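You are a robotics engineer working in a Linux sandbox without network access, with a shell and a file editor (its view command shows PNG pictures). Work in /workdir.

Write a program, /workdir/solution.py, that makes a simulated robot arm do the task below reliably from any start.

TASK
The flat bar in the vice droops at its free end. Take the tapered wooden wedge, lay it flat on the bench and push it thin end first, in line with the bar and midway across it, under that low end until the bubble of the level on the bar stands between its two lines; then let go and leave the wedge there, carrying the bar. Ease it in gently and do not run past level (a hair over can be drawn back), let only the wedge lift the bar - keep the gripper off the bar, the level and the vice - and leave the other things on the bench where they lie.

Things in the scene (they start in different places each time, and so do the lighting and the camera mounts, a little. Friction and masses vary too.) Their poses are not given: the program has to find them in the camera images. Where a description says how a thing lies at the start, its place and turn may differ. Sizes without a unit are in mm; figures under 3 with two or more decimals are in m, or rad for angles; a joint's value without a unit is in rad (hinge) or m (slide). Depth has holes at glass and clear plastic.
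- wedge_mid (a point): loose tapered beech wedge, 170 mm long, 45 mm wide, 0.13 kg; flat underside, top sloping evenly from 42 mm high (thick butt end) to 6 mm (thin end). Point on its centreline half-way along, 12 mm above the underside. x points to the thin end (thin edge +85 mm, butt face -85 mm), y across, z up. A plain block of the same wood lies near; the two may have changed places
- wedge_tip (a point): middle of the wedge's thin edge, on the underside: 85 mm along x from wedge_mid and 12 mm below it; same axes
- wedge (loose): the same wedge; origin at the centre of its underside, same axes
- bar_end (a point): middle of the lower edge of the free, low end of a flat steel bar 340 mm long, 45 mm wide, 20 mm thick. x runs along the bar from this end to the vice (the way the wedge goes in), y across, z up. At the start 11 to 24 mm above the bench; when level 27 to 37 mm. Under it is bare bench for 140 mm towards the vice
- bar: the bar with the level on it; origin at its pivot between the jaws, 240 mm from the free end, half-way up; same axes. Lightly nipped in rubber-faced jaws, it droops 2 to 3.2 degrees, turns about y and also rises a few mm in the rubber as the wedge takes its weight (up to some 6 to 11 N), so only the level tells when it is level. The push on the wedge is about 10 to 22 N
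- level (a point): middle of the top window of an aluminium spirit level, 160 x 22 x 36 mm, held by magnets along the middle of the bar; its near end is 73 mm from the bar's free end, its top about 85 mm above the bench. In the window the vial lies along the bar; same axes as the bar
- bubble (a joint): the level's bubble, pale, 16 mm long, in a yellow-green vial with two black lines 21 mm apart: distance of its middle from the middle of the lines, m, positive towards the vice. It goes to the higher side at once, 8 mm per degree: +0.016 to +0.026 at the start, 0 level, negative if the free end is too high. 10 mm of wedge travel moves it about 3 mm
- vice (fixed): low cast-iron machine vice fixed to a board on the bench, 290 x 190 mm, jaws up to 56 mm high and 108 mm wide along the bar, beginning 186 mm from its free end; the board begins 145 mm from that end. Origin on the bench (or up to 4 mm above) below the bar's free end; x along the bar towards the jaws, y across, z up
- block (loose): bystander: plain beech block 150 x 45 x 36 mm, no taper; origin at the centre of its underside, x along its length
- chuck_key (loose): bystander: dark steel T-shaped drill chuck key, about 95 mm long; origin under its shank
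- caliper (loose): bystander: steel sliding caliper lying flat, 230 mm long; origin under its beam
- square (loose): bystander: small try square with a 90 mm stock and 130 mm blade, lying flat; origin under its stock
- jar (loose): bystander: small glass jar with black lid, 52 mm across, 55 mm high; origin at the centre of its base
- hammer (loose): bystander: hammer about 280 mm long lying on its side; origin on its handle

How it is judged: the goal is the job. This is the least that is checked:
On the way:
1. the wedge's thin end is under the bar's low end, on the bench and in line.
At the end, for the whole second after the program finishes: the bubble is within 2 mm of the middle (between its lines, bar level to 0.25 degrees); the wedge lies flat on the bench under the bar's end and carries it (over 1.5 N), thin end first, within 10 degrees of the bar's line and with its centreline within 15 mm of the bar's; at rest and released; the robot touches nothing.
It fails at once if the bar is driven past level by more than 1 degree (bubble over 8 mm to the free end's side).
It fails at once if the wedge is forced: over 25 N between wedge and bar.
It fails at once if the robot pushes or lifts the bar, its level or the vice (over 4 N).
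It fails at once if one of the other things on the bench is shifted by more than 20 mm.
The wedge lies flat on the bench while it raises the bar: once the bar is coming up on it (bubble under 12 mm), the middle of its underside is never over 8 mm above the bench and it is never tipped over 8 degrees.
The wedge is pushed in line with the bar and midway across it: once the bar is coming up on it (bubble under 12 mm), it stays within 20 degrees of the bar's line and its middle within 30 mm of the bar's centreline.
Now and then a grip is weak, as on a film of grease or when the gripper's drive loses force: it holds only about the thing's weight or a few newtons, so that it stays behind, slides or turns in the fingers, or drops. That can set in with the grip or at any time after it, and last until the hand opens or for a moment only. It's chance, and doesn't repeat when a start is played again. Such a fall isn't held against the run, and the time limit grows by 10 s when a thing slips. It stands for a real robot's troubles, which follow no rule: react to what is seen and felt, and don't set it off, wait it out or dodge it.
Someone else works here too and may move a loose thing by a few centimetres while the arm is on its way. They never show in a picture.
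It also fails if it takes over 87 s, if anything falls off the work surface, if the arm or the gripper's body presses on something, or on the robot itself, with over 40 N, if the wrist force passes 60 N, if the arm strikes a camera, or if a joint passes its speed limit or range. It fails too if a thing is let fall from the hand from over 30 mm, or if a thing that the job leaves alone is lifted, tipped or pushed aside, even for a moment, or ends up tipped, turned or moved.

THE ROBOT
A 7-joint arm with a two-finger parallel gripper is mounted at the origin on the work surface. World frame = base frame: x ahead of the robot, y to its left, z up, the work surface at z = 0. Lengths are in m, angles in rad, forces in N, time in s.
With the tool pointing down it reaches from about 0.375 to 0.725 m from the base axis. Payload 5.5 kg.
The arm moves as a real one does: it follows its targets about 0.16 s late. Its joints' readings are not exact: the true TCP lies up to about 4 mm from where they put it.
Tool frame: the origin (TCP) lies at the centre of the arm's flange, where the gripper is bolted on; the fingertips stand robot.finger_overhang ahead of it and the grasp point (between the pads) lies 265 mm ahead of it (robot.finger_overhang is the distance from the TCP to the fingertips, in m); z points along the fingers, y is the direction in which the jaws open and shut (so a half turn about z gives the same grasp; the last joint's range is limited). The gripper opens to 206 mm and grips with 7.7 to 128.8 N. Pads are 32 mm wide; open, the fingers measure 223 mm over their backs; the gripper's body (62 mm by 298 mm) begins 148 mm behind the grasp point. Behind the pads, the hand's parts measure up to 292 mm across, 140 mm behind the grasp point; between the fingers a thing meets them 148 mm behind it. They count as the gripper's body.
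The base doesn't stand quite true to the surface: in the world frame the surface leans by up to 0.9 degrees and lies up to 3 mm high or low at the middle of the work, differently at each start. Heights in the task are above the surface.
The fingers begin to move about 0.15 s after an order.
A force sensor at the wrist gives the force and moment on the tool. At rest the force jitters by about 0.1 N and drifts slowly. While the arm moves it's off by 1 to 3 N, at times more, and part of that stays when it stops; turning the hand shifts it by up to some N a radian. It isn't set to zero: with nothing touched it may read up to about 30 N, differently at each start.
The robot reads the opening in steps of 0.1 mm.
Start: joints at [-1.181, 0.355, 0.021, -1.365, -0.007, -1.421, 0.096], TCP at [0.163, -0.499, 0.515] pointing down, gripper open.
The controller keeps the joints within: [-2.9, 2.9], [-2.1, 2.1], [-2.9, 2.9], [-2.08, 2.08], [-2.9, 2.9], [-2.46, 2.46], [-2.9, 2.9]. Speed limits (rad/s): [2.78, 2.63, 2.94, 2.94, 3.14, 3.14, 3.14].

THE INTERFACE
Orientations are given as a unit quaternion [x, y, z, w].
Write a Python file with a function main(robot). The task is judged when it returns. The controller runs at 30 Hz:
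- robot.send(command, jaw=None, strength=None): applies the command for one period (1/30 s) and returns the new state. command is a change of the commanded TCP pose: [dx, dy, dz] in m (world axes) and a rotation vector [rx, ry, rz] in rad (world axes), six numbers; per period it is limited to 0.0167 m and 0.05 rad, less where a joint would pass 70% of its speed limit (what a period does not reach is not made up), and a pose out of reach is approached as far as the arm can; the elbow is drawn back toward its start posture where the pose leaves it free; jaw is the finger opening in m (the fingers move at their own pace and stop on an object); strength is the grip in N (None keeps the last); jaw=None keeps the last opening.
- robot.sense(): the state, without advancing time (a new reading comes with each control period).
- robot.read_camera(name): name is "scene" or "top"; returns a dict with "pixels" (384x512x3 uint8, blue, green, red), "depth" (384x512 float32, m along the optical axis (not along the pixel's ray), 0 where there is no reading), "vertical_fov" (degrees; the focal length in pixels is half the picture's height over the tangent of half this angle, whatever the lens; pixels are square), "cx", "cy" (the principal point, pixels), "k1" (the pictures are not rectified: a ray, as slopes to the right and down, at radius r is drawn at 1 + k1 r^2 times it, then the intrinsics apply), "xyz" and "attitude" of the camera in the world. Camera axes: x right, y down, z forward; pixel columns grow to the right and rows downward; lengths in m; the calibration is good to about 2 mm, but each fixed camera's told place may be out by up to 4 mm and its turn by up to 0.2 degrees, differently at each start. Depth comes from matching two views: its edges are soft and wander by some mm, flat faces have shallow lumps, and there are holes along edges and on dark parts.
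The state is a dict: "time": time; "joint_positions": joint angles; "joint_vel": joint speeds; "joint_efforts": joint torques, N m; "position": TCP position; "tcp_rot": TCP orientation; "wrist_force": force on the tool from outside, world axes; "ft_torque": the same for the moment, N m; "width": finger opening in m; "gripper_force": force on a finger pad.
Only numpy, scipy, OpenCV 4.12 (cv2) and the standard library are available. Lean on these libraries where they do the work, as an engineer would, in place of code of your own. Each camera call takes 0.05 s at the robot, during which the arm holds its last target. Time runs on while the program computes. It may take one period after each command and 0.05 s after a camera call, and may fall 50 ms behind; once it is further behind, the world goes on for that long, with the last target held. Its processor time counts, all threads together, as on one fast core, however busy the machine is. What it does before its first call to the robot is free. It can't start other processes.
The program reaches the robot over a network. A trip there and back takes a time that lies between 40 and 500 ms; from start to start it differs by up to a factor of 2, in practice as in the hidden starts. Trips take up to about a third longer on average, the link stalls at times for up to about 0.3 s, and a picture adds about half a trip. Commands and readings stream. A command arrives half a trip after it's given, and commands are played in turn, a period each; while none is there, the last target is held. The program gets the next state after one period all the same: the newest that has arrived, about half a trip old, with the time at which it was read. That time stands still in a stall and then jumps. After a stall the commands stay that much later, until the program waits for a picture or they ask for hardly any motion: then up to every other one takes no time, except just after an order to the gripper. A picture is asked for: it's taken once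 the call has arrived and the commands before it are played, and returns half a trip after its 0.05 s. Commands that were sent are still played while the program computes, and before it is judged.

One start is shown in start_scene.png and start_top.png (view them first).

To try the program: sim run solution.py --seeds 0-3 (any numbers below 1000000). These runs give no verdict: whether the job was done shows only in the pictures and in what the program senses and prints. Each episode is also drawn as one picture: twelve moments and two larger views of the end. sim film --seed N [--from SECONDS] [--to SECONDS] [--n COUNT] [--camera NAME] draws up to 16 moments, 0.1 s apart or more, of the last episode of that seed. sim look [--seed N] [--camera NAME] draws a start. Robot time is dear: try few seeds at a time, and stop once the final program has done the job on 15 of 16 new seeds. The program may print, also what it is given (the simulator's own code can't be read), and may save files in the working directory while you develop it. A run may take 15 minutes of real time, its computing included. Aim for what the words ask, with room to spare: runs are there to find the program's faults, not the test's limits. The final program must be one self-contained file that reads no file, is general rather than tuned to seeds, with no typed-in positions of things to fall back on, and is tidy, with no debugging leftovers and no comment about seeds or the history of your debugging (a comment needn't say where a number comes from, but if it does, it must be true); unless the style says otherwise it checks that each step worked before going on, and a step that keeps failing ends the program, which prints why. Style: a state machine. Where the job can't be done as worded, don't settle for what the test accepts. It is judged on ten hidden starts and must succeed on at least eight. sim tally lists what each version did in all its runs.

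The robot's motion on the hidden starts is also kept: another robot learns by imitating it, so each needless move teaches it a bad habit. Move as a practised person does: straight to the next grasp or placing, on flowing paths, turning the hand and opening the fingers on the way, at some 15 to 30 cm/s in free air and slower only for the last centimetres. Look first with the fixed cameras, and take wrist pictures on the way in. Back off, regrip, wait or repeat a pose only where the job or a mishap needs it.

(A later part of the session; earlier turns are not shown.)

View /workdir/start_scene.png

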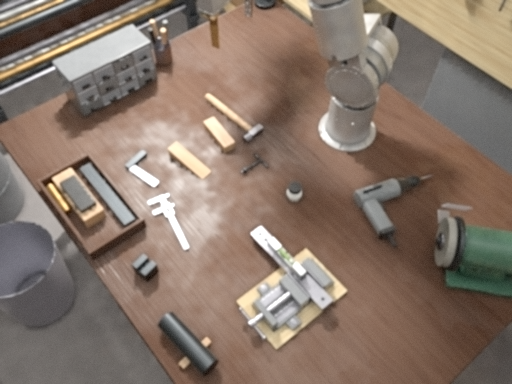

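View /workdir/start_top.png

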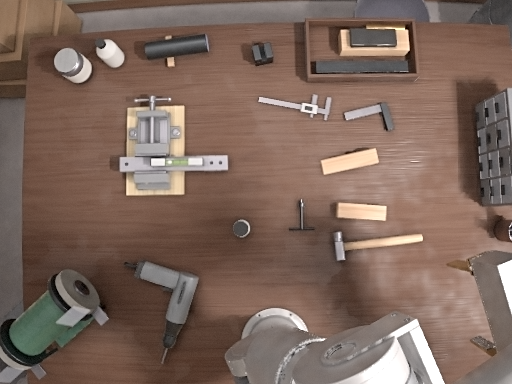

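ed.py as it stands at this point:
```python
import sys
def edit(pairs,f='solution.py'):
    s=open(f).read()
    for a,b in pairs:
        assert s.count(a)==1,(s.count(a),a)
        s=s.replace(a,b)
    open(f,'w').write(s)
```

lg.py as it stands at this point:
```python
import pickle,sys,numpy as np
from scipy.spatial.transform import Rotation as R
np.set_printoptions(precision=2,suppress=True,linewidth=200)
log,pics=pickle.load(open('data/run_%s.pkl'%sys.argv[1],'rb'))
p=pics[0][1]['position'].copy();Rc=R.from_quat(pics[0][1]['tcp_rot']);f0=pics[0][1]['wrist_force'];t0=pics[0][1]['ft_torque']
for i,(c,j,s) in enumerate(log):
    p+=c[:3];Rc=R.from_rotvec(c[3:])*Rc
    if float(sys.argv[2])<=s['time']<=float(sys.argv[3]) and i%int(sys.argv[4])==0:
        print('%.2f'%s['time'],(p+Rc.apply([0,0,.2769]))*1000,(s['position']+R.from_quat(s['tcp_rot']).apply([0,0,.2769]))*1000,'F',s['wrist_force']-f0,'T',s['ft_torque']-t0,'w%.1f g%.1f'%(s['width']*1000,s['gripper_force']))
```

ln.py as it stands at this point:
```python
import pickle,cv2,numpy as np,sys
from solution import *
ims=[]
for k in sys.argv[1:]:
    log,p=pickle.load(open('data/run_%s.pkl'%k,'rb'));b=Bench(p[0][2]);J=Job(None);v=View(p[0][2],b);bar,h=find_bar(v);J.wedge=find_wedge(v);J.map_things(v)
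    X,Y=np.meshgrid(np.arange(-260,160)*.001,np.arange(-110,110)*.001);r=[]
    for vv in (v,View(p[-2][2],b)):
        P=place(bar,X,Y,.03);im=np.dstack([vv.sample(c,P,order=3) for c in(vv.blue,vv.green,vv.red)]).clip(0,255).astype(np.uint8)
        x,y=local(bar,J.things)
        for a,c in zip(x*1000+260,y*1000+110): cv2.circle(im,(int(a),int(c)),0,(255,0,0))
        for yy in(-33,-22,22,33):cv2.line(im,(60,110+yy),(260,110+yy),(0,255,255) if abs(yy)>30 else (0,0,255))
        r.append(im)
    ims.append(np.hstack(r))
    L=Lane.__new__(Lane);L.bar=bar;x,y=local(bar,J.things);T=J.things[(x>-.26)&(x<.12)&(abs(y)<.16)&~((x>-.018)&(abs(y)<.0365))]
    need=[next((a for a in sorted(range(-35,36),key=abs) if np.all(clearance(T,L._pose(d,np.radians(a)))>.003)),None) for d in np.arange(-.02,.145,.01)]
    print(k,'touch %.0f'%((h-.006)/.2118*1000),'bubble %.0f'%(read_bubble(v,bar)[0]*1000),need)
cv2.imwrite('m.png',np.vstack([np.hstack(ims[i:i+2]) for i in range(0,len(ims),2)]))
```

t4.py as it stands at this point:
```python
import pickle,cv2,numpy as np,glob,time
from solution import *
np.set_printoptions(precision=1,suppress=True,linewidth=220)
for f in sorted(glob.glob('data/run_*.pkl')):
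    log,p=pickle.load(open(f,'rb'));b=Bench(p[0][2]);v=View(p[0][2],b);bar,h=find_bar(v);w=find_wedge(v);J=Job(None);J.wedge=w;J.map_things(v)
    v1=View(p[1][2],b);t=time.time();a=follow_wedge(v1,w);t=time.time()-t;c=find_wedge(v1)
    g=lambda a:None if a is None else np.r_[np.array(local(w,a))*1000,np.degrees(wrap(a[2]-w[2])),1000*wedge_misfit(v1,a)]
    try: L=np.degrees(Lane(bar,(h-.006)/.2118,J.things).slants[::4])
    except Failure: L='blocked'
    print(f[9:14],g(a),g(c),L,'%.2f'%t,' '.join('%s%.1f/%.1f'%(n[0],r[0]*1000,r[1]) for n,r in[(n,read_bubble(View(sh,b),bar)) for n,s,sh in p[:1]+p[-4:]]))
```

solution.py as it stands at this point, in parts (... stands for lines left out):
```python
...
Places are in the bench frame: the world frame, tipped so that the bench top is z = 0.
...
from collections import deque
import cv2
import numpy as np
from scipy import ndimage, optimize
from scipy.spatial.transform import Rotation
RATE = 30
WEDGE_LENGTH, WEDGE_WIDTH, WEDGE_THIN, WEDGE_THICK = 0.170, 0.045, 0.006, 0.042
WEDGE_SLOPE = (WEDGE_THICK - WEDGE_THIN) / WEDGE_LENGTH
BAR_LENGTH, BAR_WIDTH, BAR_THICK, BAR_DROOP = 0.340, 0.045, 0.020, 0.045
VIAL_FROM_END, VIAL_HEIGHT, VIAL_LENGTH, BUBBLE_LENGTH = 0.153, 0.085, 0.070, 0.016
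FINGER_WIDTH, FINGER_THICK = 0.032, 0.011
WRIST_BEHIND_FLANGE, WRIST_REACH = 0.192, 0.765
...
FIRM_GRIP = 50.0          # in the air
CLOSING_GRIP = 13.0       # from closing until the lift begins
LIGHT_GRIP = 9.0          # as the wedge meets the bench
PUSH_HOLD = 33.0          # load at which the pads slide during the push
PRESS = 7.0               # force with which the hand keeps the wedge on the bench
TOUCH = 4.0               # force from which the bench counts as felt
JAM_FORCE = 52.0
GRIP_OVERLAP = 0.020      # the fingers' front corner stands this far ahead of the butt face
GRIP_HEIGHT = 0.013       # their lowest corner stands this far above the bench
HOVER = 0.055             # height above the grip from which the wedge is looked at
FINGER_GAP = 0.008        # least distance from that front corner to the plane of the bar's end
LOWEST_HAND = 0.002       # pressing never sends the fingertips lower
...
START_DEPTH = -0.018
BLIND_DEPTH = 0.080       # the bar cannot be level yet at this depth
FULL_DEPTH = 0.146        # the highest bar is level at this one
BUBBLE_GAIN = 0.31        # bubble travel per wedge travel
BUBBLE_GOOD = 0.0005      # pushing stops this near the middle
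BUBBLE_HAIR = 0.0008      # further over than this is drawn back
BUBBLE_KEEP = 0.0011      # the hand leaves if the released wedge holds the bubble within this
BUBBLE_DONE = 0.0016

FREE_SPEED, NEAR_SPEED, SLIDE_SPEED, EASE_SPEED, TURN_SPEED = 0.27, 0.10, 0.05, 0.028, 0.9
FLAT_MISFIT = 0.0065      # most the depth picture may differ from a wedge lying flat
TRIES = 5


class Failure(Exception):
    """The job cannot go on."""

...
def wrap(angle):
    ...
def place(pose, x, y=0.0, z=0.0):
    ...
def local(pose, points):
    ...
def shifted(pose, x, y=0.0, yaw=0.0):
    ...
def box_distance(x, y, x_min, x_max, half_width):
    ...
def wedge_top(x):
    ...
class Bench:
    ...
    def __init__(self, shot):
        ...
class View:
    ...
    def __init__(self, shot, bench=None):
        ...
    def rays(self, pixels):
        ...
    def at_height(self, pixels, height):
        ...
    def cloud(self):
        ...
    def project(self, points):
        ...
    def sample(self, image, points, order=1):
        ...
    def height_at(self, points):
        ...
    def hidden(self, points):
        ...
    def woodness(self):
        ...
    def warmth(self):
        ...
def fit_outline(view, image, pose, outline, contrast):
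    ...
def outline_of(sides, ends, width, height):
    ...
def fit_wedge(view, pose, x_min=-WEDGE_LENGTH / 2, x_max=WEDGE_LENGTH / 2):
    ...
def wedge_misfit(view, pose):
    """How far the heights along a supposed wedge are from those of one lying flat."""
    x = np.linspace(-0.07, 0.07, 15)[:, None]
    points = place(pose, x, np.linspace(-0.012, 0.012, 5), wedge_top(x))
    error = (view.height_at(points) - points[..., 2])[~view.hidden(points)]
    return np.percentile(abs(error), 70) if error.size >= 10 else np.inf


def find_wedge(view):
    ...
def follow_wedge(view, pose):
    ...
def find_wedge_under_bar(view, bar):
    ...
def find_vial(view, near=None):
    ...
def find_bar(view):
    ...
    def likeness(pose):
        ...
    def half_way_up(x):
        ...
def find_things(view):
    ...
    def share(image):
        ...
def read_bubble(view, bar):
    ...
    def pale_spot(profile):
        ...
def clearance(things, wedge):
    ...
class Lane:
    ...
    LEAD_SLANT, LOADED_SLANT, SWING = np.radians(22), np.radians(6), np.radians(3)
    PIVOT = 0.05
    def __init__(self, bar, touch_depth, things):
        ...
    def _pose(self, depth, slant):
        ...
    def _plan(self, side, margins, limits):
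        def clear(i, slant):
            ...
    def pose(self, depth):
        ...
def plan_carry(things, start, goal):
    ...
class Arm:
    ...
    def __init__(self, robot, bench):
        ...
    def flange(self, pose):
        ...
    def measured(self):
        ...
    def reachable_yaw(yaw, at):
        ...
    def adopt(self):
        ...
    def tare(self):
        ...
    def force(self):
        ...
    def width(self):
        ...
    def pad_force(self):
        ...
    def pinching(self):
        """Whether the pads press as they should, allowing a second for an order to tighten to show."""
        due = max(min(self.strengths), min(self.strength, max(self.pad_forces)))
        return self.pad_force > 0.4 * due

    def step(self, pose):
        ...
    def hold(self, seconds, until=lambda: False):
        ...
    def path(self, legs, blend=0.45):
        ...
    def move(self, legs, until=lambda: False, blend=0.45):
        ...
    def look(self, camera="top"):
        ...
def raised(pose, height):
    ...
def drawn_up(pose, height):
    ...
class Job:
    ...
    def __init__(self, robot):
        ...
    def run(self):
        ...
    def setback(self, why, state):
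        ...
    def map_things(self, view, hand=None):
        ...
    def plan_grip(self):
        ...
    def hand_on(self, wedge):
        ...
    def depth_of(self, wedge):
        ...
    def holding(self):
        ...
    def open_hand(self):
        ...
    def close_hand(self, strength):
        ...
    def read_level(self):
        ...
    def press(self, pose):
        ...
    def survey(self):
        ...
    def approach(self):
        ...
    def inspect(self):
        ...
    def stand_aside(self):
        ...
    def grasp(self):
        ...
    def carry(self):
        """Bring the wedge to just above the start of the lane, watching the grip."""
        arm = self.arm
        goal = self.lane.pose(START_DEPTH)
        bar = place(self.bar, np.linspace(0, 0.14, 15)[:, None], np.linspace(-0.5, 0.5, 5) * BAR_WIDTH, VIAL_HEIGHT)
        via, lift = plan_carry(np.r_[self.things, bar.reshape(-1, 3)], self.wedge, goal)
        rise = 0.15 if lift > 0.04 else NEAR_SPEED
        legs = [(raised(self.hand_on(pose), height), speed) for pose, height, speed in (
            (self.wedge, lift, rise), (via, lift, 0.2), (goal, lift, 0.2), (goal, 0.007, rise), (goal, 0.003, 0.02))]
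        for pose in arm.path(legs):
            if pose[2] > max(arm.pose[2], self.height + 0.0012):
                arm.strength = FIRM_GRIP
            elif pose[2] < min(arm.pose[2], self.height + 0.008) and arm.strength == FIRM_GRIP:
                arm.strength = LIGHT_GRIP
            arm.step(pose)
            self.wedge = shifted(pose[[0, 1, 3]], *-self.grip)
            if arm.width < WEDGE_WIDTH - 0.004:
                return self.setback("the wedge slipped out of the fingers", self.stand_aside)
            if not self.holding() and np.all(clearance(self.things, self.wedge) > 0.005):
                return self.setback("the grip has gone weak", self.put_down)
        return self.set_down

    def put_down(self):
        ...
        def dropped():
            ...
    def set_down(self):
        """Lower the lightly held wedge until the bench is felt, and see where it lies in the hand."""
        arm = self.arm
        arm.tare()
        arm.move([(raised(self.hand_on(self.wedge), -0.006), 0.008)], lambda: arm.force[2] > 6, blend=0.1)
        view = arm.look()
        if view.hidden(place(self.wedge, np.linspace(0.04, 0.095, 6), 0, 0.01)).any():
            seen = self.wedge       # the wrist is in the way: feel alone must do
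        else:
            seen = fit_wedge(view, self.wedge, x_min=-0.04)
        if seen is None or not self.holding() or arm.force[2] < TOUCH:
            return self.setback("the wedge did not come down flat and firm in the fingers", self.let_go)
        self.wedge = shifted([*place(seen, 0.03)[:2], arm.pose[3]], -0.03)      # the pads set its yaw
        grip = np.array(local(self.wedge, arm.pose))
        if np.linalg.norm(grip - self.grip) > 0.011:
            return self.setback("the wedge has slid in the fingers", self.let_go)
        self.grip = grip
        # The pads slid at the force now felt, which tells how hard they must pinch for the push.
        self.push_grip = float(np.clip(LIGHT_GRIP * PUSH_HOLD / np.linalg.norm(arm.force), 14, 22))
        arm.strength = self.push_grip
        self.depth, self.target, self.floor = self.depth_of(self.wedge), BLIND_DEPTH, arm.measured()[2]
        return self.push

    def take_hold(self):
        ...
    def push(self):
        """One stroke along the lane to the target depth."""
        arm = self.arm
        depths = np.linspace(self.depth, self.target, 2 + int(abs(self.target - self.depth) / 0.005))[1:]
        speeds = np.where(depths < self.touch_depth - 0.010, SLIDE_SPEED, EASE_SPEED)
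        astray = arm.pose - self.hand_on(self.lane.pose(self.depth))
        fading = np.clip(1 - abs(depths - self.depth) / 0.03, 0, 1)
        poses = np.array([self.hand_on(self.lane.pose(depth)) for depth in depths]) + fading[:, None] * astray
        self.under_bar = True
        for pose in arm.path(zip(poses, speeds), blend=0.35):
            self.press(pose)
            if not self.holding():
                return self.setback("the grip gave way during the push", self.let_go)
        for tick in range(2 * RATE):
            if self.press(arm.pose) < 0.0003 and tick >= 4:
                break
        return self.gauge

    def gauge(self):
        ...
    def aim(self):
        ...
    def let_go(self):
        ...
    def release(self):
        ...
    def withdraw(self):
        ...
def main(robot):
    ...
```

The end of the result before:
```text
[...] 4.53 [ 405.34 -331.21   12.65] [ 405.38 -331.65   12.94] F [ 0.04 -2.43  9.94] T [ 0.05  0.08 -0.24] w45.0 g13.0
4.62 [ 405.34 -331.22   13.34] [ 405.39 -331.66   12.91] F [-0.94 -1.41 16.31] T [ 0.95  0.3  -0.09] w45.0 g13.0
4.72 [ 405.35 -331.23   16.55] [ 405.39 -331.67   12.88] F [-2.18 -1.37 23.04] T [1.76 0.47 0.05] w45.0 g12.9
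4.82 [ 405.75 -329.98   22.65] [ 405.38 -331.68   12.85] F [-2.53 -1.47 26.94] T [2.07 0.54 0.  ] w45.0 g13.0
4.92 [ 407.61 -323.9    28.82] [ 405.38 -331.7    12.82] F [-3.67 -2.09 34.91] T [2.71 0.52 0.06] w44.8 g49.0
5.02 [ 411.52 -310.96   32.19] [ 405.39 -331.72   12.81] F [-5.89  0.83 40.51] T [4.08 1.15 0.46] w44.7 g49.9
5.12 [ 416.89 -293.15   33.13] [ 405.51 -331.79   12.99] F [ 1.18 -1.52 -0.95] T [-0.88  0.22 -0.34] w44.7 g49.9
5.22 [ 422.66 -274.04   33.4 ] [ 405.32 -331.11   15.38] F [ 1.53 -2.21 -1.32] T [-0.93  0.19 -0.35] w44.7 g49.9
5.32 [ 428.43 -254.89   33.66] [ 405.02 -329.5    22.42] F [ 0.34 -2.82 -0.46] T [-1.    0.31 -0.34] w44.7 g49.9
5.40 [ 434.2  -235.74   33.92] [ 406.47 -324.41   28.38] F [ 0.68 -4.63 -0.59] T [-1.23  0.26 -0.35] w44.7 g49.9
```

```bash
cd /workdir; cat > e1.py <<'E'
from ed import edit
edit([('max(arm.pose[2], self.height + 0.0012)','max(arm.pose[2], self.height + 0.007)'),('> 0.4 * due','> 0.5 * due')])
E
python3 e1.py; awk 'length>120{print FILENAME": "FNR}' solution.py; sim run solution.py --seeds 1000-1015 > r1.txt; grep -v -E ' s  (aim|survey|approach|gauge|push|grasp|carry|set_down|inspect|release|withdraw)|drawn|printed' r1.txt | sed 's/  peaks.*limit)://' | tr -s ' ' | tr '\n' ' ' | sed 's/seed /\nseed /g; s/bubble //g'
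```

```text

seed 1000: ran (1.92 s, 0.11 s of it while the program computed)  {'wrist_N': 0.05, 'joint_speed': 0.0}  stopped: something lies in front of the bar, so the wedge cannot be pushed in line without moving it 
seed 1001: ran (17.97 s, 0.17 s of it while the program computed)  {'wrist_N': 30.55, 'joint_speed': 0.22}; upsets: ['wedge was moved 31 mm at 1.9 s']  +9.1 mm  +0.8 mm  +0.3 mm  +0.2 mm  +0.2 mm  done: the wedge carries the bar level 
seed 1002: ran (21.42 s, 0.17 s of it while the program computed)  {'wrist_N': 33.97, 'joint_speed': 0.29}  +12.7 mm  +1.4 mm  +0.0 mm  +0.0 mm  +0.4 mm  done: the wedge carries the bar level 
seed 1003: ran (19.51 s, 0.17 s of it while the program computed)  {'wrist_N': 33.78, 'joint_speed': 0.16}; upsets: ['wedge was moved 34 mm at 1.6 s']  +13.1 mm  +1.3 mm  +0.1 mm  +0.2 mm  +0.1 mm  done: the wedge carries the bar level 
seed 1004: ran (19.63 s, 0.15 s of it while the program computed)  {'wrist_N': 32.16, 'joint_speed': 0.21}; upsets: ['wedge was moved 32 mm at 2.3 s']  +8.9 mm  +0.6 mm  +0.4 mm  +0.5 mm  +0.2 mm  done: the wedge carries the bar level 
seed 1005: ran (25.96 s, 0.23 s of it while the program computed)  {'wrist_N': 33.92, 'joint_speed': 0.26}  the grip has gone weak  6.2 s put_down  7.4 s let_go  +10.4 mm  +1.0 mm  +0.4 mm  +0.4 mm  +0.4 mm  done: the wedge carries the bar level 
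seed 1006: ran (18.57 s, 0.17 s of it while the program computed)  {'wrist_N': 31.91, 'joint_speed': 0.17}; upsets: ['wedge was moved 27 mm at 1.8 s']  +10.0 mm  +1.0 mm  -0.2 mm  -0.5 mm  -0.0 mm  done: the wedge carries the bar level 
seed 1007: ran (1.92 s, 0.12 s of it while the program computed)  {'wrist_N': 0.04, 'joint_speed': 0.0}  stopped: something lies in front of the bar, so the wedge cannot be pushed in line without moving it 
seed 1008: ran (28.78 s, 0.21 s of it while the program computed)  {'wrist_N': 35.33, 'joint_speed': 0.21}; upsets: ['wedge was moved 19 mm at 1.7 s']  the wedge did not come down flat and firm in the fingers  9.4 s let_go  +9.6 mm  +1.3 mm  +1.2 mm  +0.3 mm  +0.5 mm  +0.7 mm  done: the wedge carries the bar level 
seed 1009: ran (22.03 s, 0.17 s of it while the program computed)  {'wrist_N': 31.39, 'joint_speed': 0.23}; upsets: ['wedge was moved 32 mm at 1.8 s']  +9.7 mm  +0.2 mm  +0.7 mm  +0.2 mm  +0.4 mm  +0.4 mm  done: the wedge carries the bar level 
seed 1010: ran (19.8 s, 0.17 s of it while the program computed)  {'wrist_N': 31.63, 'joint_speed': 0.23}  +16.4 mm  +0.8 mm  +0.0 mm  +0.1 mm  +0.4 mm  done: the wedge carries the bar level 
seed 1011: ran (19.3 s, 0.22 s of it while the program computed)  {'wrist_N': 33.46, 'joint_speed': 0.23}; upsets: ['wedge was moved 32 mm at 1.8 s']  the wedge is not seen lying flat  2.8 s stand_aside  +8.5 mm  +1.1 mm  +0.2 mm  -0.0 mm  -0.5 mm  done: the wedge carries the bar level 
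seed 1012: ran (22.92 s, 0.23 s of it while the program computed)  {'wrist_N': 34.33, 'joint_speed': 0.25}  the wedge did not come down flat and firm in the fingers  8.1 s let_go  +11.6 mm  +0.1 mm  +0.1 mm  -0.3 mm  done: the wedge carries the bar level 
seed 1013: ran (21.27 s, 0.17 s of it while the program computed)  {'wrist_N': 31.18, 'joint_speed': 0.22}; upsets: ['wedge was moved 30 mm at 2.3 s']  +13.8 mm  +2.0 mm  +0.0 mm  +0.3 mm  +0.2 mm  done: the wedge carries the bar level 
seed 1014: ran (20.5 s, 0.15 s of it while the program computed)  {'wrist_N': 31.3, 'joint_speed': 0.18}  +13.2 mm  +1.3 mm  +0.3 mm  -0.0 mm  -0.3 mm  done: the wedge carries the bar level 
seed 1015: ran (19.92 s, 0.17 s of it while the program computed)  {'wrist_N': 32.61, 'joint_speed': 0.2}; upsets: ['wedge was moved 29 mm at 1.7 s']  +11.3 mm  +0.7 mm  +0.7 mm  -0.2 mm  -0.2 mm  -0.1 mm  done: the wedge carries the bar level 16 run
```

```bash
cd /workdir; sim film --seed 1008 --from 5 --to 9.6 --n 8 --camera top; sim film --seed 1012 --from 4.6 --to 8.4 --n 8 --camera top; cat solution.py wrap.txt > dev.py; sim run dev.py --seeds 1000,1007 | grep key > k.txt; sed -i 's/View(p\[-2\]\[2\],b)/View(p[0][2],b)/' ln.py; python3 ln.py $(awk '{print $2}' k.txt)
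```

View /workdir/m.png

```text
picture: /workdir/pics/part_2_1008.png
picture: /workdir/pics/part_3_1012.png
Traceback (most recent call last):
  File "/workdir/ln.py", line 5, in <module>
    log,p=pickle.load(open('data/run_%s.pkl'%k,'rb'));b=Bench(p[0][2]);J=Job(None);v=View(p[0][2],b);bar,h=find_bar(v);J.wedge=find_wedge(v);J.map_things(v)
                                                                                                                                             ~~~~~~~~~~~~^^^
  File "/workdir/solution.py", line 600, in map_things
    off_bar = box_distance(*local(self.bar, things), 0, BAR_LENGTH, BAR_WIDTH / 2)
                            ~~~~~^^^^^^^^^^^^^^^^^^
  File "/workdir/solution.py", line 75, in local
    c, s = np.cos(pose[2]), np.sin(pose[2])
                  ~~~~^^^
TypeError: 'NoneType' object is not subscriptable
```

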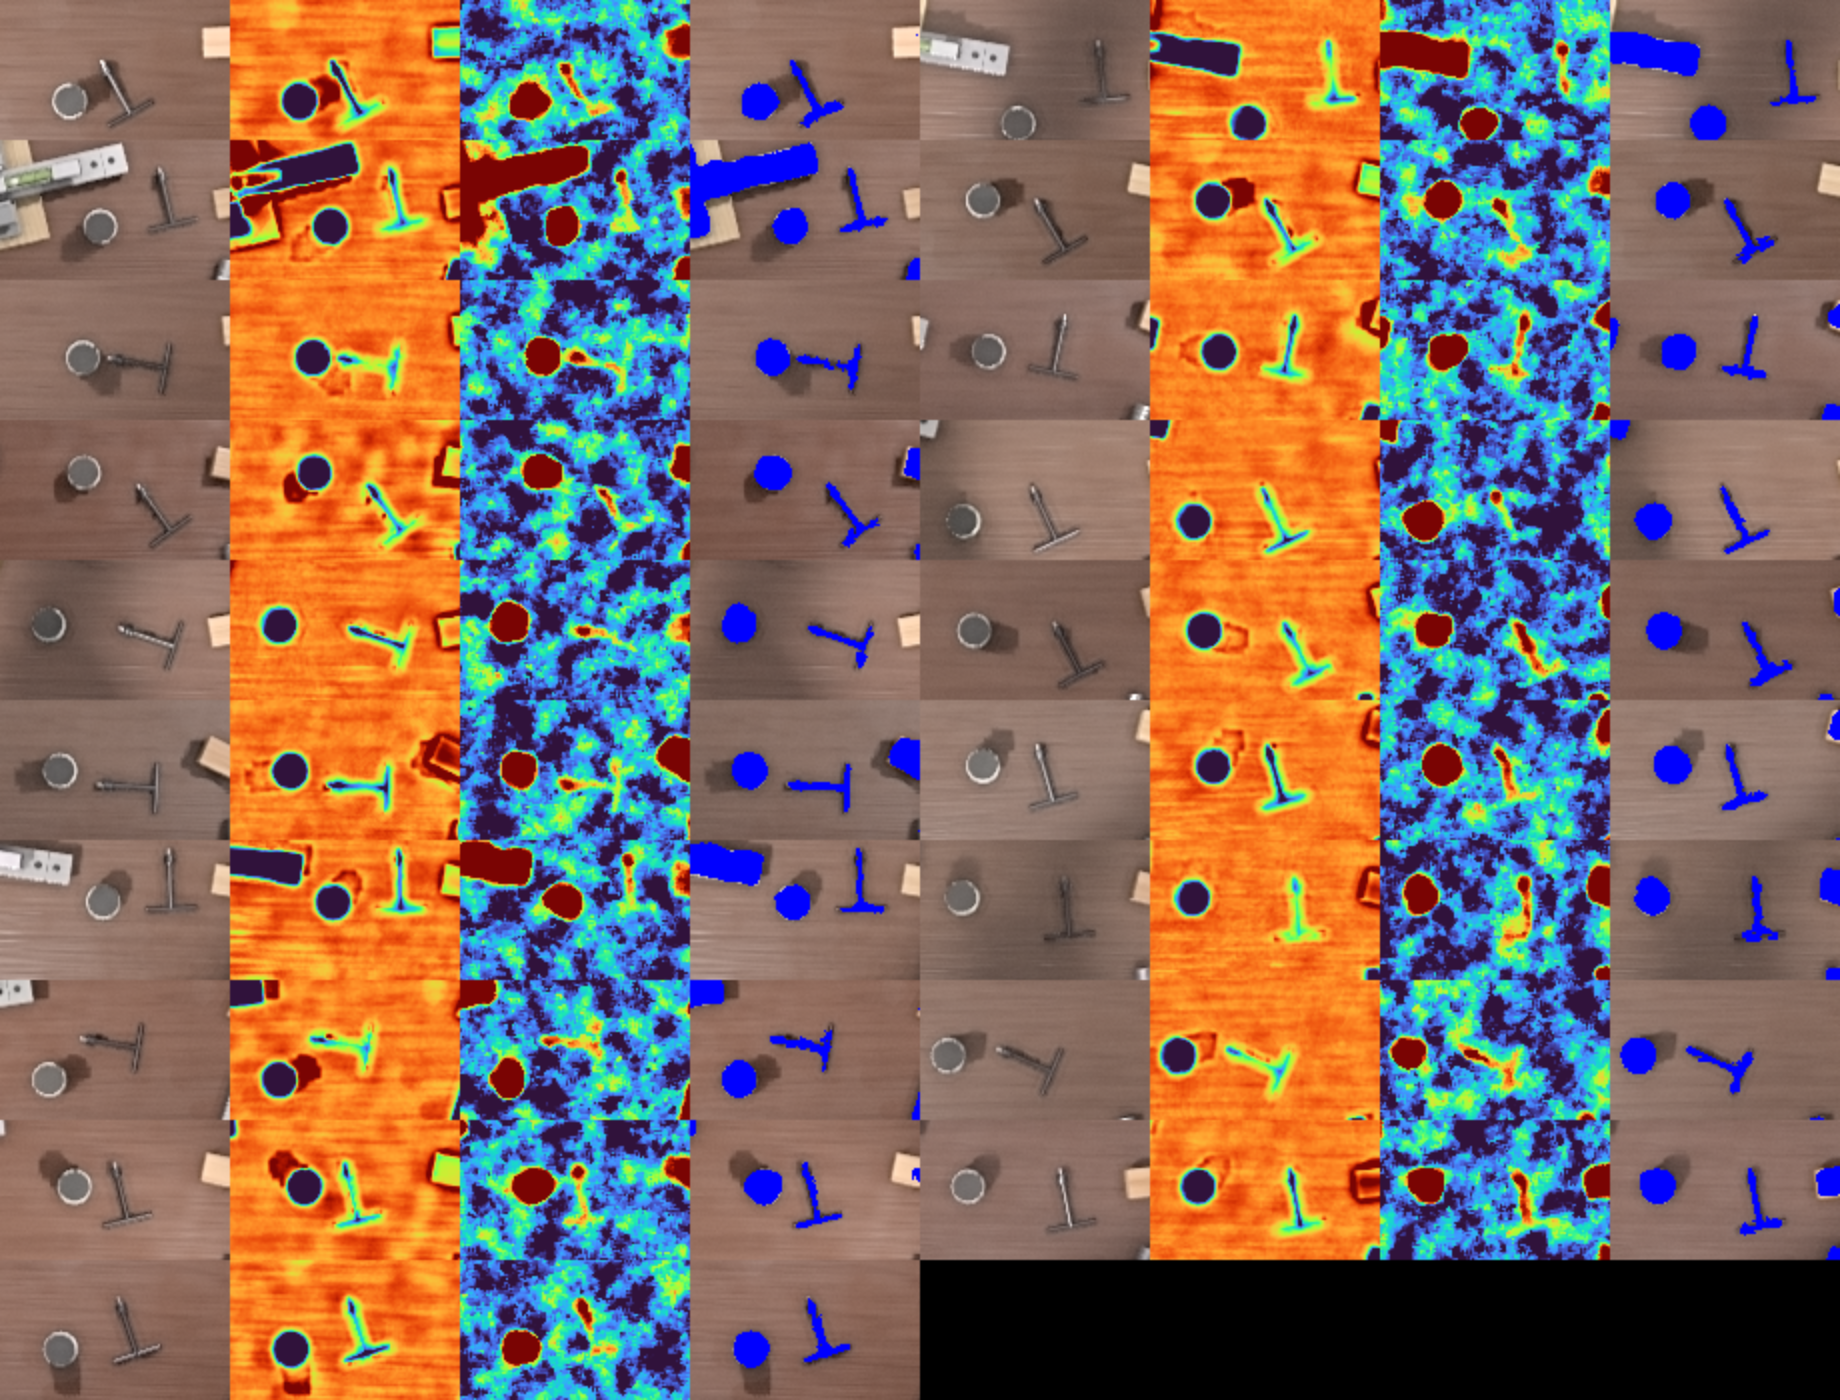

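```bash
cd /workdir; sed -i 's/J.wedge=find_wedge(v)/J.bar=bar;J.wedge=find_wedge(v)/' ln.py; python3 ln.py $(awk '{print $2}' k.txt); grep -A14 -E '^seed (1008|1012):' r1.txt | grep -v peaks; sim run dev.py --seeds 1008,1012,1011 | grep -v -E ' s  (aim|survey|approach|gauge|push)|drawn|bubble'
```

View /workdir/m.png

```text
41472 touch 46 bubble 22 [25, 28, 28, 28, 28, 6, 6, 8, 10, 11, 11, 11, 11, 10, 6, 0, 0]
77953 touch 55 bubble 22 [7, 8, 9, 10, 10, 10, 10, 10, 9, 0, 0, 0, 0, 0, 0, 0, 0]
seed 1008: ran (28.78 s, 0.21 s of it while the program computed)
  printed:
      0.0 s  survey
      0.3 s  approach
      2.3 s  inspect
      2.7 s  grasp
      4.4 s  carry
      7.8 s  set_down
             the wedge did not come down flat and firm in the fingers
      9.4 s  let_go
     10.7 s  inspect
     11.1 s  grasp
     12.7 s  carry
     13.8 s  set_down
--
seed 1012: ran (22.92 s, 0.23 s of it while the program computed)
  printed:
      0.0 s  survey
      0.3 s  approach
      2.8 s  inspect
      3.2 s  grasp
      4.9 s  carry
      7.0 s  set_down
             the wedge did not come down flat and firm in the fingers
      8.1 s  let_go
      9.4 s  inspect
      9.8 s  grasp
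     11.7 s  carry
     12.7 s  set_down
seed 1008: ran (22.38 s, 0.2 s of it while the program computed)
  peaks (forces smoothed over 0.04 s; joint_speed as a share of its limit): {'wrist_N': 34.03, 'joint_speed': 0.21}; upsets: ['wedge was moved 19 mm at 1.7 s']
  printed:
      2.4 s  inspect
      2.8 s  grasp
      4.5 s  carry
      7.7 s  set_down
     18.2 s  release
     19.3 s  withdraw
    done: the wedge carries the bar level
    key 34651
seed 1012: ran (20.01 s, 0.17 s of it while the program computed)
  peaks (forces smoothed over 0.04 s; joint_speed as a share of its limit): {'wrist_N': 31.54, 'joint_speed': 0.24}
  printed:
      2.9 s  inspect
             the wedge is not seen lying flat
      3.2 s  stand_aside
      4.0 s  inspect
      4.4 s  grasp
      6.5 s  carry
      8.6 s  set_down
     16.2 s  release
     17.0 s  withdraw
    done: the wedge carries the bar level
    key 62938
seed 1011: ran (19.61 s, 0.26 s of it while the program computed)
  peaks (forces smoothed over 0.04 s; joint_speed as a share of its limit): {'wrist_N': 32.86, 'joint_speed': 0.23}; upsets: ['wedge was moved 32 mm at 1.8 s']
  printed:
      2.4 s  inspect
             the wedge is not seen lying flat
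      2.8 s  stand_aside
      3.5 s  inspect
      4.0 s  grasp
      6.0 s  carry
      7.8 s  set_down
     15.7 s  release
     16.5 s  withdraw
    done: the wedge carries the bar level
    key 6910
3 run
```

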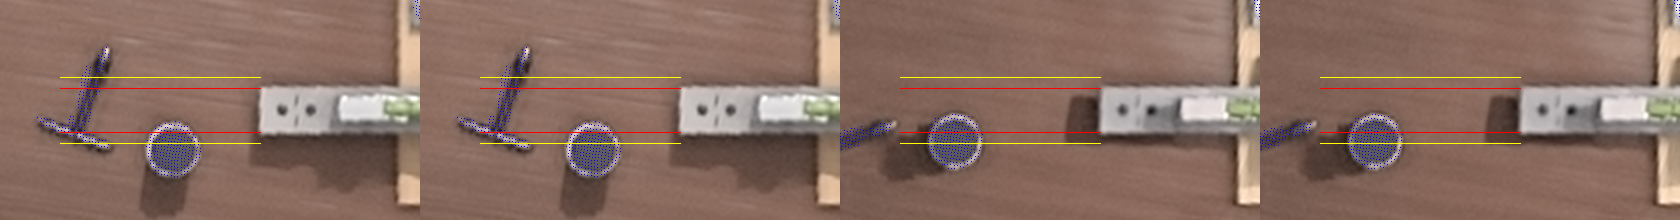

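```bash
cd /workdir; python3 lg.py 34651 7.5 9.9 3; echo; python3 lg.py 62938 8.4 10.3 3; python3 - <<'E'
import pickle,cv2,numpy as np
from solution import *
import solution as S
ims=[]
for k in('62938','6910','36930'):
    log,p=pickle.load(open('data/run_%s.pkl'%k,'rb'));b=Bench(p[0][2]);w=find_wedge(View(p[0][2],b));v=View(p[1][2],b);w2=find_wedge(View(p[2][2],b))
    f=fit_wedge(v,w2);print(k,follow_wedge(v,w),f,f is not None and wedge_misfit(v,f))
    ims.append(p[1][2]['pixels'][120:260,280:440])
log,p=pickle.load(open('data/run_62938.pkl','rb'));ims.append(p[3][2]['pixels'][120:260,190:350])
cv2.imwrite('m.png',cv2.resize(np.hstack(ims),None,fx=3,fy=3,interpolation=2))
E
```

View /workdir/m.png

View /workdir/pics/part_3_1012.png

```text
7.53 [661.99 -57.59  25.95] [663.01 -55.2   41.48] F [ 1.89 -0.2  -0.78] T [-0.92 -0.14  0.07] w45.2 g8.9
7.63 [661.99 -57.59  25.85] [661.43 -55.38  32.56] F [ 0.13 -0.06 -0.54] T [-0.73 -0.06  0.08] w44.9 g9.0
7.73 [661.99 -57.59  25.74] [660.82 -57.14  28.34] F [-0.02  0.57  0.01] T [-0.63  0.02  0.13] w44.9 g9.0
7.83 [662.   -57.58  25.05] [661.44 -58.26  27.3 ] F [0.37 0.14 0.94] T [-0.62 -0.01  0.14] w44.9 g9.0
7.92 [662.01 -57.58  24.25] [661.71 -58.48  26.94] F [0.24 0.85 1.02] T [-0.65 -0.03  0.12] w44.9 g9.0
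8.03 [662.02 -57.57  23.45] [661.69 -58.57  26.55] F [0.9  0.78 1.02] T [-0.62 -0.12  0.04] w44.9 g9.0
8.13 [662.03 -57.57  22.65] [661.55 -58.81  25.78] F [0.64 0.55 0.69] T [-0.59 -0.09  0.05] w44.9 g9.0
8.23 [662.04 -57.56  21.85] [661.5  -59.12  24.81] F [0.3  0.51 0.38] T [-0.57 -0.07  0.07] w44.9 g9.0
8.33 [662.05 -57.56  21.05] [661.59 -59.07  23.94] F [ 0.26 -0.08  0.96] T [-0.7  -0.02  0.13] w44.9 g9.0
8.43 [662.06 -57.55  20.25] [661.81 -58.67  23.33] F [-0.12 -1.45 11.09] T [-0.16  0.21  0.26] w44.9 g9.0
8.91 [662.04 -57.45  20.03] [662.47 -58.93  21.33] F [-1.76 -1.84 16.46] T [0.3  0.66 0.38] w44.9 g9.0
8.99 [661.73 -56.13  20.09] [662.47 -58.94  21.32] F [-1.76 -2.2  17.55] T [0.35 0.74 0.39] w44.9 g9.0
9.09 [660.88 -52.61  20.17] [662.48 -58.93  21.33] F [-1.69 -1.89 18.52] T [0.48 0.69 0.38] w44.9 g17.2
9.20 [659.75 -47.87  20.26] [662.49 -58.91  21.33] F [-1.3  -3.01 17.71] T [0.21 0.52 0.33] w44.9 g17.2
9.30 [658.59 -43.03  20.35] [662.98 -58.51  21.31] F [-2.51 -4.26 26.24] T [0.56 1.12 0.51] w44.9 g17.2
9.39 [657.43 -38.19  20.48] [663.62 -57.23  20.6 ] F [ 0.38 -7.58 33.76] T [0.47 0.27 0.2 ] w44.9 g17.2
9.48 [656.28 -33.34  20.66] [663.1  -54.25  19.32] F [ 1.82 -7.89 34.06] T [ 0.45 -0.14  0.03] w44.9 g17.2
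9.59 [655.24 -28.48  20.84] [661.45 -48.99  18.91] F [ 2.65 -7.76 33.25] T [ 0.45 -0.25  0.01] w44.9 g17.2
9.71 [654.39 -23.56  21.01] [659.76 -42.89  18.95] F [ 1.74 -5.49 27.96] T [ 0.32 -0.31  0.01] w44.9 g17.2
9.81 [653.67 -18.61  21.16] [658.46 -37.76  18.98] F [ 1.51 -5.65 25.65] T [ 0.25 -0.35 -0.  ] w44.9 g17.2
9.90 [652.97 -13.66  21.29] [657.36 -33.19  19.01] F [ 1.33 -5.83 24.84] T [ 0.16 -0.39 -0.  ] w44.9 g17.2

8.40 [ 549.92 -100.15   22.94] [ 549.44 -107.26   34.86] F [-0.79  2.66 -0.99] T [-0.42 -0.05  0.01] w44.9 g49.7
8.51 [ 549.92 -100.16   22.5 ] [ 549.15 -101.31   30.5 ] F [-1.2   2.75 -1.85] T [-0.46 -0.05  0.02] w45.2 g8.9
8.60 [ 549.92 -100.16   22.44] [ 550.81 -101.17   28.79] F [-0.52  0.84 -1.8 ] T [-0.47 -0.05  0.02] w45.2 g9.0
8.71 [ 549.93 -100.16   22.33] [ 551.82 -102.19   26.68] F [-0.83  0.82 -0.39] T [-0.42 -0.03  0.05] w45.0 g9.0
8.81 [ 549.93 -100.17   21.64] [ 551.22 -102.37   24.62] F [-0.26  0.51 -0.25] T [-0.49 -0.11 -0.02] w45.0 g9.0
8.91 [ 549.93 -100.18   20.84] [ 550.46 -101.81   23.44] F [-0.54  0.64 -0.15] T [-0.47 -0.11 -0.02] w45.0 g9.0
9.00 [ 549.93 -100.19   20.04] [ 550.26 -101.26   23.08] F [-0.43  0.38 -0.17] T [-0.45 -0.09 -0.01] w45.0 g9.0
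9.11 [ 549.94 -100.2    19.24] [ 550.37 -100.9    22.64] F [-0.84  0.96 -0.2 ] T [-0.45 -0.06  0.02] w45.0 g9.0
9.21 [ 549.94 -100.21   18.44] [ 550.29 -100.71   21.81] F [-0.81  0.59 -0.37] T [-0.45 -0.08  0.01] w45.0 g9.0
9.30 [ 549.94 -100.22   17.64] [ 550.09 -100.61   20.9 ] F [-0.45  0.32 -0.11] T [-0.45 -0.05  0.01] w45.0 g9.0
9.73 [ 549.94 -100.2    17.13] [ 550.3  -101.13   18.59] F [-2.82 -0.96 18.54] T [0.38 0.84 0.27] w44.9 g9.0
9.84 [549.72 -99.49  17.2 ] [ 550.33 -101.17   18.43] F [-2.89 -1.29 19.13] T [0.38 0.91 0.27] w44.9 g9.0
9.90 [548.9  -96.72  17.25] [ 550.32 -101.17   18.44] F [-3.69 -0.81 20.53] T [0.49 1.13 0.34] w44.9 g14.8
10.03 [547.57 -92.26  17.28] [ 550.33 -101.16   18.44] F [-2.44 -1.48 19.43] T [0.19 0.85 0.28] w44.9 g14.8
10.14 [546.15 -87.48  17.31] [ 550.33 -101.15   18.42] F [-2.63 -2.92 27.79] T [0.38 0.89 0.3 ] w44.9 g14.8
10.22 [544.73 -82.7   17.37] [ 550.34 -101.15   18.36] F [-2.4  -5.69 29.09] T [-0.24  0.9   0.32] w44.9 g14.8
62938 None [ 0.58867787 -0.24209611  1.80940427] 0.007744773800758753
6910 None [ 0.40236824 -0.26346083  1.82461308] 0.028843362311405288
36930 None [ 0.58189177 -0.24058415  1.79007485] 0.009296775896671935
```

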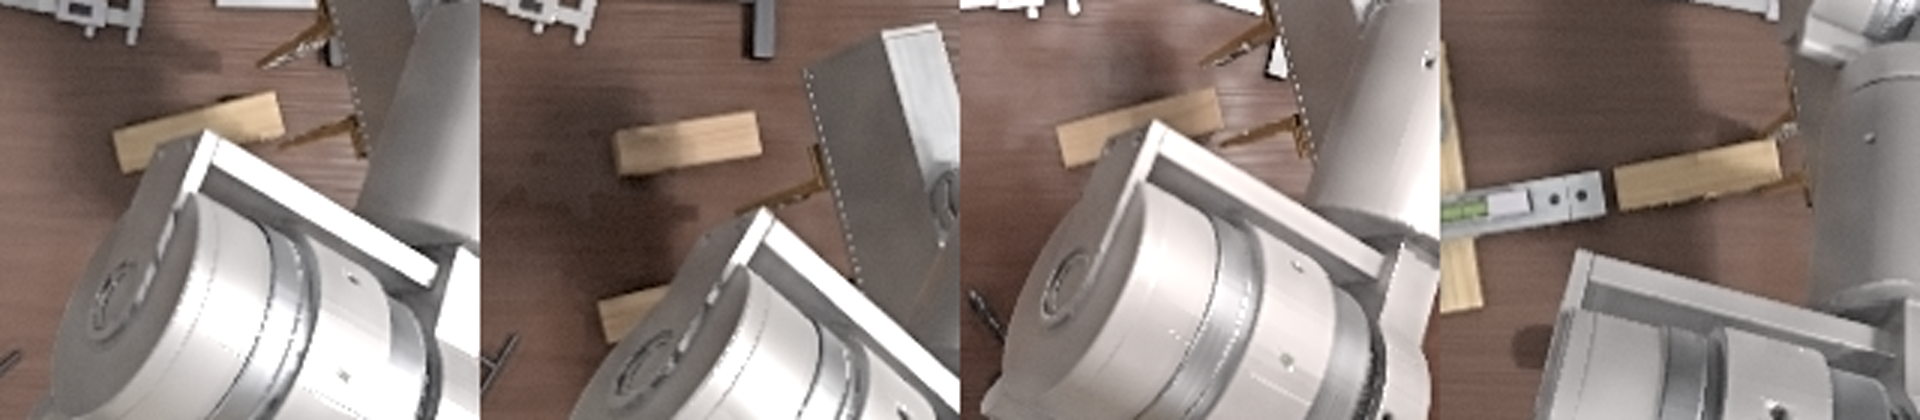

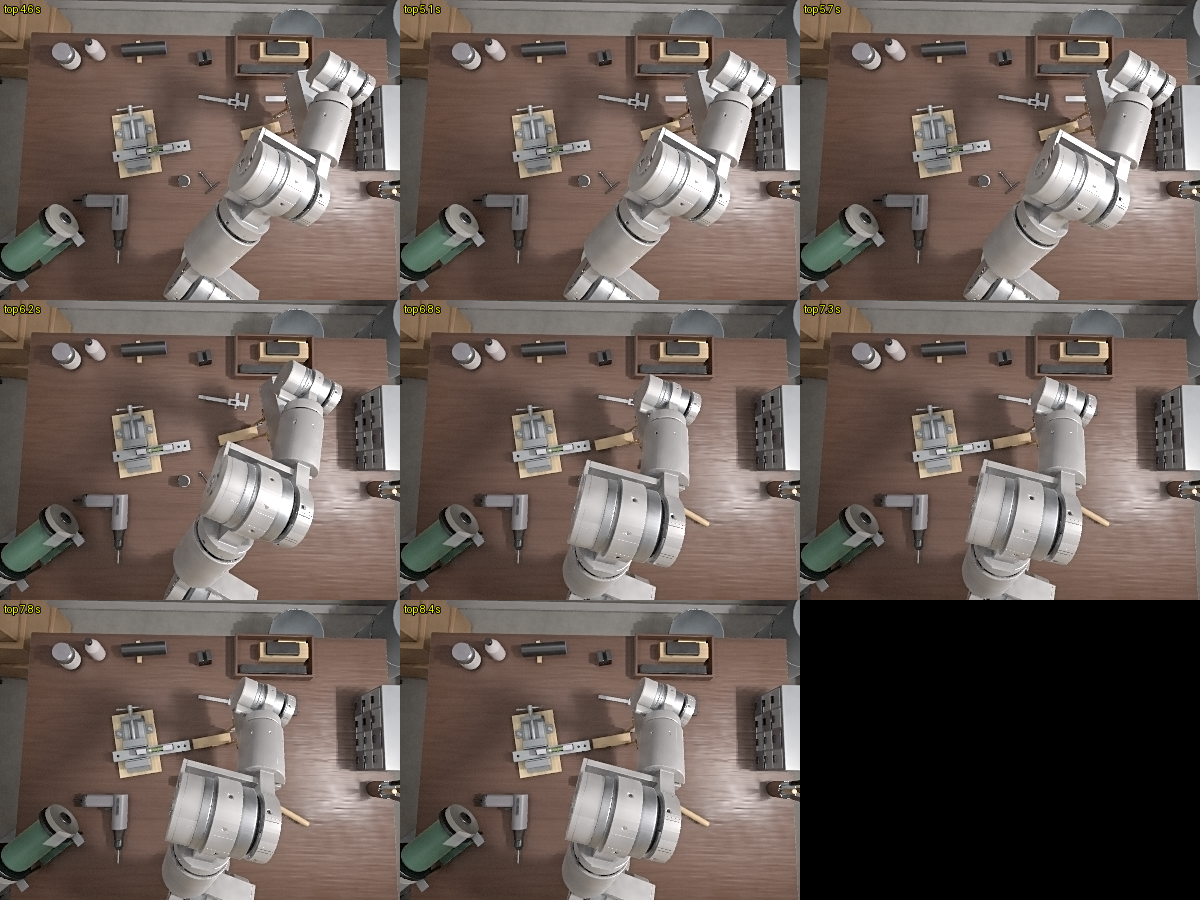

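```bash
cd /workdir; cat > e1.py <<'E'
from ed import edit
edit([('return np.percentile(abs(error), 70) if','return np.percentile(abs(error), 40) if'),
('''        if view.hidden(place(self.wedge, np.linspace(0.04''','''        if not self.holding():
            return self.setback("the grip has gone weak", self.let_go)
        if arm.force[2] < TOUCH:
            return self.setback("the bench is not felt through the wedge", self.let_go)
        if view.hidden(place(self.wedge, np.linspace(0.04'''),
('''        if seen is None or not self.holding() or arm.force[2] < TOUCH:
            return self.setback("the wedge did not come down flat and firm in the fingers", self.let_go)
''','''        if seen is None:
            return self.setback("the wedge is not seen where it was set down", self.let_go)
'''),
('FLAT_MISFIT = 0.0065 ','FLAT_MISFIT = 0.0055 '),
('''    """How far the heights along a supposed wedge are from those of one lying flat."""''','''    """How far the heights along a supposed wedge are from those of one lying flat, bar the worst."""'''),
])
E
python3 e1.py; cat > t6.py <<'E'
import pickle,cv2,numpy as np,glob
from solution import *
rng=np.random.default_rng(0);np.set_printoptions(precision=1,suppress=True)
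for f in sorted(glob.glob('data/run_*.pkl')):
    log,p=pickle.load(open(f,'rb'))
    if len(p)<3: continue
    b=Bench(p[0][2]);v=View(p[0][2],b);w=find_wedge(v);v1=View(p[1][2],b);a=follow_wedge(v1,w)
    o=[f[9:14],'%.1f'%(1000*wedge_misfit(v,w)),None if a is None else '%.1f'%(1000*wedge_misfit(v1,a))]
    for n,s,sh in p:
        if 8<s['gripper_force']<10:
            A=Arm.__new__(Arm);A.robot=type('r',(),{'finger_overhang':.2769});A.bench=b;A.state=s;h=A.measured();g=shifted(h[[0,1,3]],.080);vv=View(sh,b)
            R=[fit_wedge(vv,shifted(g,*rng.normal(0,[.002,.002,.005])),x_min=-.04) for i in range(12)];ok=[local(g,r) for r in R if r is not None]
            o+=[len(ok),np.mean(ok,0)*1000 if ok else None,np.std(ok,0)*1000 if ok else None,vv.hidden(place(g,np.linspace(.04,.095,6),0,.01)).any()];break
    print(*o)
E
python3 t6.py
```

```text
10057 0.9 1.0 12 [ 2.  -0.1] [0. 0.] False
11348 0.7 1.4
18372 1.2 1.3 12 [ 2.1 -2.2] [0.  0.1] True
31270 0.8 0.7 12 [1.6 2.6] [0. 0.] False
34651 1.4 1.4 12 [ 0.3 -2.5] [0.1 0. ] False
35403 1.0 1.6 12 [0.9 1.1] [0.1 0. ] False
35856 0.9 1.8 12 [ 4.4 -1.5] [0. 0.] False
36482 0.9 0.9
36930 1.2 2.3
39548 1.3 1.5 12 [-3.   6.9] [0. 0.] False
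45032 2.1 1.5 12 [-1.5  6. ] [0. 0.] False
48498 2.2 1.3 12 [ 3. -3.] [0. 0.] False
51257 0.8 1.1 12 [1.6 1. ] [0. 0.] False
52311 1.7 1.9 12 [2.6 2.9] [0.1 0. ] False
56695 1.0 1.4
57718 1.3 2.1 12 [3.5 2.9] [0. 0.] False
62938 1.2 1.1 12 [ 3.8 -3. ] [0. 0.] False
63089 1.2 1.0 12 [0.2 4. ] [0.1 0. ] False
64714 2.5 2.0 12 [ 0.3 -3.1] [0. 0.] False
6910. 1.4 None 12 [ 4.5 -3. ] [0. 0.] False
77628 1.8 1.2 12 [3.6 1.5] [0.1 0. ] False
78059 0.8 1.0 12 [1.1 1.7] [0. 0.] False
80195 1.7 0.9 12 [2.5 1.1] [0.  0.1] False
84119 1.4 1.7 12 [-1.6  4.1] [0. 0.] False
```

```bash
cd /workdir; sed -i 's/are from those of one lying flat, bar the worst\./typically are from those of one lying flat./' solution.py; sim run solution.py --seeds 2000-2015 > r2.txt; grep -v -E ' s  (aim|survey|approach|gauge|push|grasp|carry|set_down|inspect|release|withdraw)|drawn|printed' r2.txt | sed 's/  peaks.*limit)://' | tr -s ' ' | tr '\n' ' ' | sed 's/seed /\nseed /g; s/bubble //g'; echo; python3 - <<'E'
import cv2,numpy as np,re
fs=re.findall(r'picture: (\S+)',open('r2.txt').read());print(len(fs))
ims=[cv2.resize(cv2.imread(f)[675+40:675+420,600+60:600+500],None,fx=1,fy=1) for f in fs]
while len(ims)%4:ims.append(ims[0]*0)
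cv2.imwrite('m.png',np.vstack([np.hstack(ims[i:i+4]) for i in range(0,len(ims),4)]))
E
```

```text

seed 2000: ran (21.77 s, 0.17 s of it while the program computed)  {'wrist_N': 30.04, 'joint_speed': 0.19}; upsets: ['wedge was moved 18 mm at 1.7 s']  +9.0 mm  +1.1 mm  -0.2 mm  -0.2 mm  -0.2 mm  done: the wedge carries the bar level 
seed 2001: ran (28.71 s, 0.23 s of it while the program computed)  {'wrist_N': 30.95, 'joint_speed': 0.35}  the bench is not felt through the wedge  9.4 s let_go  +11.2 mm  +0.8 mm  +0.5 mm  -0.1 mm  -0.2 mm  -0.5 mm  done: the wedge carries the bar level 
seed 2002: ran (21.89 s, 0.18 s of it while the program computed)  {'wrist_N': 31.13, 'joint_speed': 0.29}  +11.6 mm  +1.1 mm  +0.0 mm  -0.0 mm  -0.1 mm  done: the wedge carries the bar level 
seed 2003: ran (19.3 s, 0.17 s of it while the program computed)  {'wrist_N': 30.67, 'joint_speed': 0.16}  +12.2 mm  +1.3 mm  +0.6 mm  +0.4 mm  +0.2 mm  +0.1 mm  done: the wedge carries the bar level 
seed 2004: ran (1.75 s, 0.09 s of it while the program computed)  {'wrist_N': 0.05, 'joint_speed': 0.0}  stopped: something lies in front of the bar, so the wedge cannot be pushed in line without moving it 
seed 2005: ran (18.8 s, 0.15 s of it while the program computed)  {'wrist_N': 32.52, 'joint_speed': 0.22}; upsets: ['wedge was moved 27 mm at 2.4 s']  +13.2 mm  -0.1 mm  +0.6 mm  +0.9 mm  done: the wedge carries the bar level 
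seed 2006: ran (18.35 s, 0.17 s of it while the program computed)  {'wrist_N': 33.69, 'joint_speed': 0.27}; upsets: ['wedge was moved 24 mm at 2.2 s']  +11.9 mm  +1.4 mm  +0.2 mm  +0.1 mm  -0.0 mm  done: the wedge carries the bar level 
seed 2007: ran (19.4 s, 0.18 s of it while the program computed)  {'wrist_N': 31.47, 'joint_speed': 0.26}; upsets: ['wedge was moved 34 mm at 2.2 s']  +9.4 mm  +1.1 mm  +0.2 mm  +0.1 mm  -0.1 mm  done: the wedge carries the bar level 
seed 2008: ran (27.5 s, 0.19 s of it while the program computed)  {'wrist_N': 35.77, 'joint_speed': 0.22}  the bench is not felt through the wedge  8.7 s let_go  +14.8 mm  +3.0 mm  +0.3 mm  +0.2 mm  +0.6 mm  done: the wedge carries the bar level 
seed 2009: ran (19.16 s, 0.15 s of it while the program computed)  {'wrist_N': 31.92, 'joint_speed': 0.22}; upsets: ['wedge was moved 31 mm at 2.1 s']  +14.6 mm  +1.3 mm  +0.2 mm  +0.1 mm  +0.2 mm  done: the wedge carries the bar level 
seed 2010: ran (19.81 s, 0.17 s of it while the program computed)  {'wrist_N': 31.06, 'joint_speed': 0.22}  +10.8 mm  +1.0 mm  +0.3 mm  +0.2 mm  +0.5 mm  done: the wedge carries the bar level 
seed 2011: ran (28.71 s, 0.31 s of it while the program computed)  {'wrist_N': 31.67, 'joint_speed': 0.23}; upsets: ['wedge was moved 30 mm at 2.0 s']  the grip has gone weak  5.3 s put_down  6.5 s let_go  the grip has gone weak  10.4 s put_down  11.3 s let_go  +13.5 mm  +1.8 mm  +0.1 mm  +0.1 mm  -0.4 mm  done: the wedge carries the bar level 
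seed 2012: ran (1.72 s, 0.09 s of it while the program computed)  {'wrist_N': 0.06, 'joint_speed': 0.0}  stopped: something lies in front of the bar, so the wedge cannot be pushed in line without moving it 
seed 2013: ran (23.51 s, 0.17 s of it while the program computed)  {'wrist_N': 32.16, 'joint_speed': 0.17}; upsets: ['wedge was moved 24 mm at 1.9 s']  +9.8 mm  +1.8 mm  +0.4 mm  +0.6 mm  -0.0 mm  done: the wedge carries the bar level 
seed 2014: ran (22.52 s, 0.16 s of it while the program computed)  {'wrist_N': 33.64, 'joint_speed': 0.17}; upsets: ['wedge was moved 28 mm at 2.0 s']  +10.4 mm  +1.9 mm  +0.2 mm  +0.2 mm  +0.4 mm  done: the wedge carries the bar level 
seed 2015: ran (21.05 s, 0.17 s of it while the program computed)  {'wrist_N': 31.48, 'joint_speed': 0.21}; upsets: ['wedge was moved 31 mm at 2.4 s']  +12.3 mm  +1.5 mm  -0.4 mm  -0.3 mm  -0.3 mm  done: the wedge carries the bar level 16 run 
14
```

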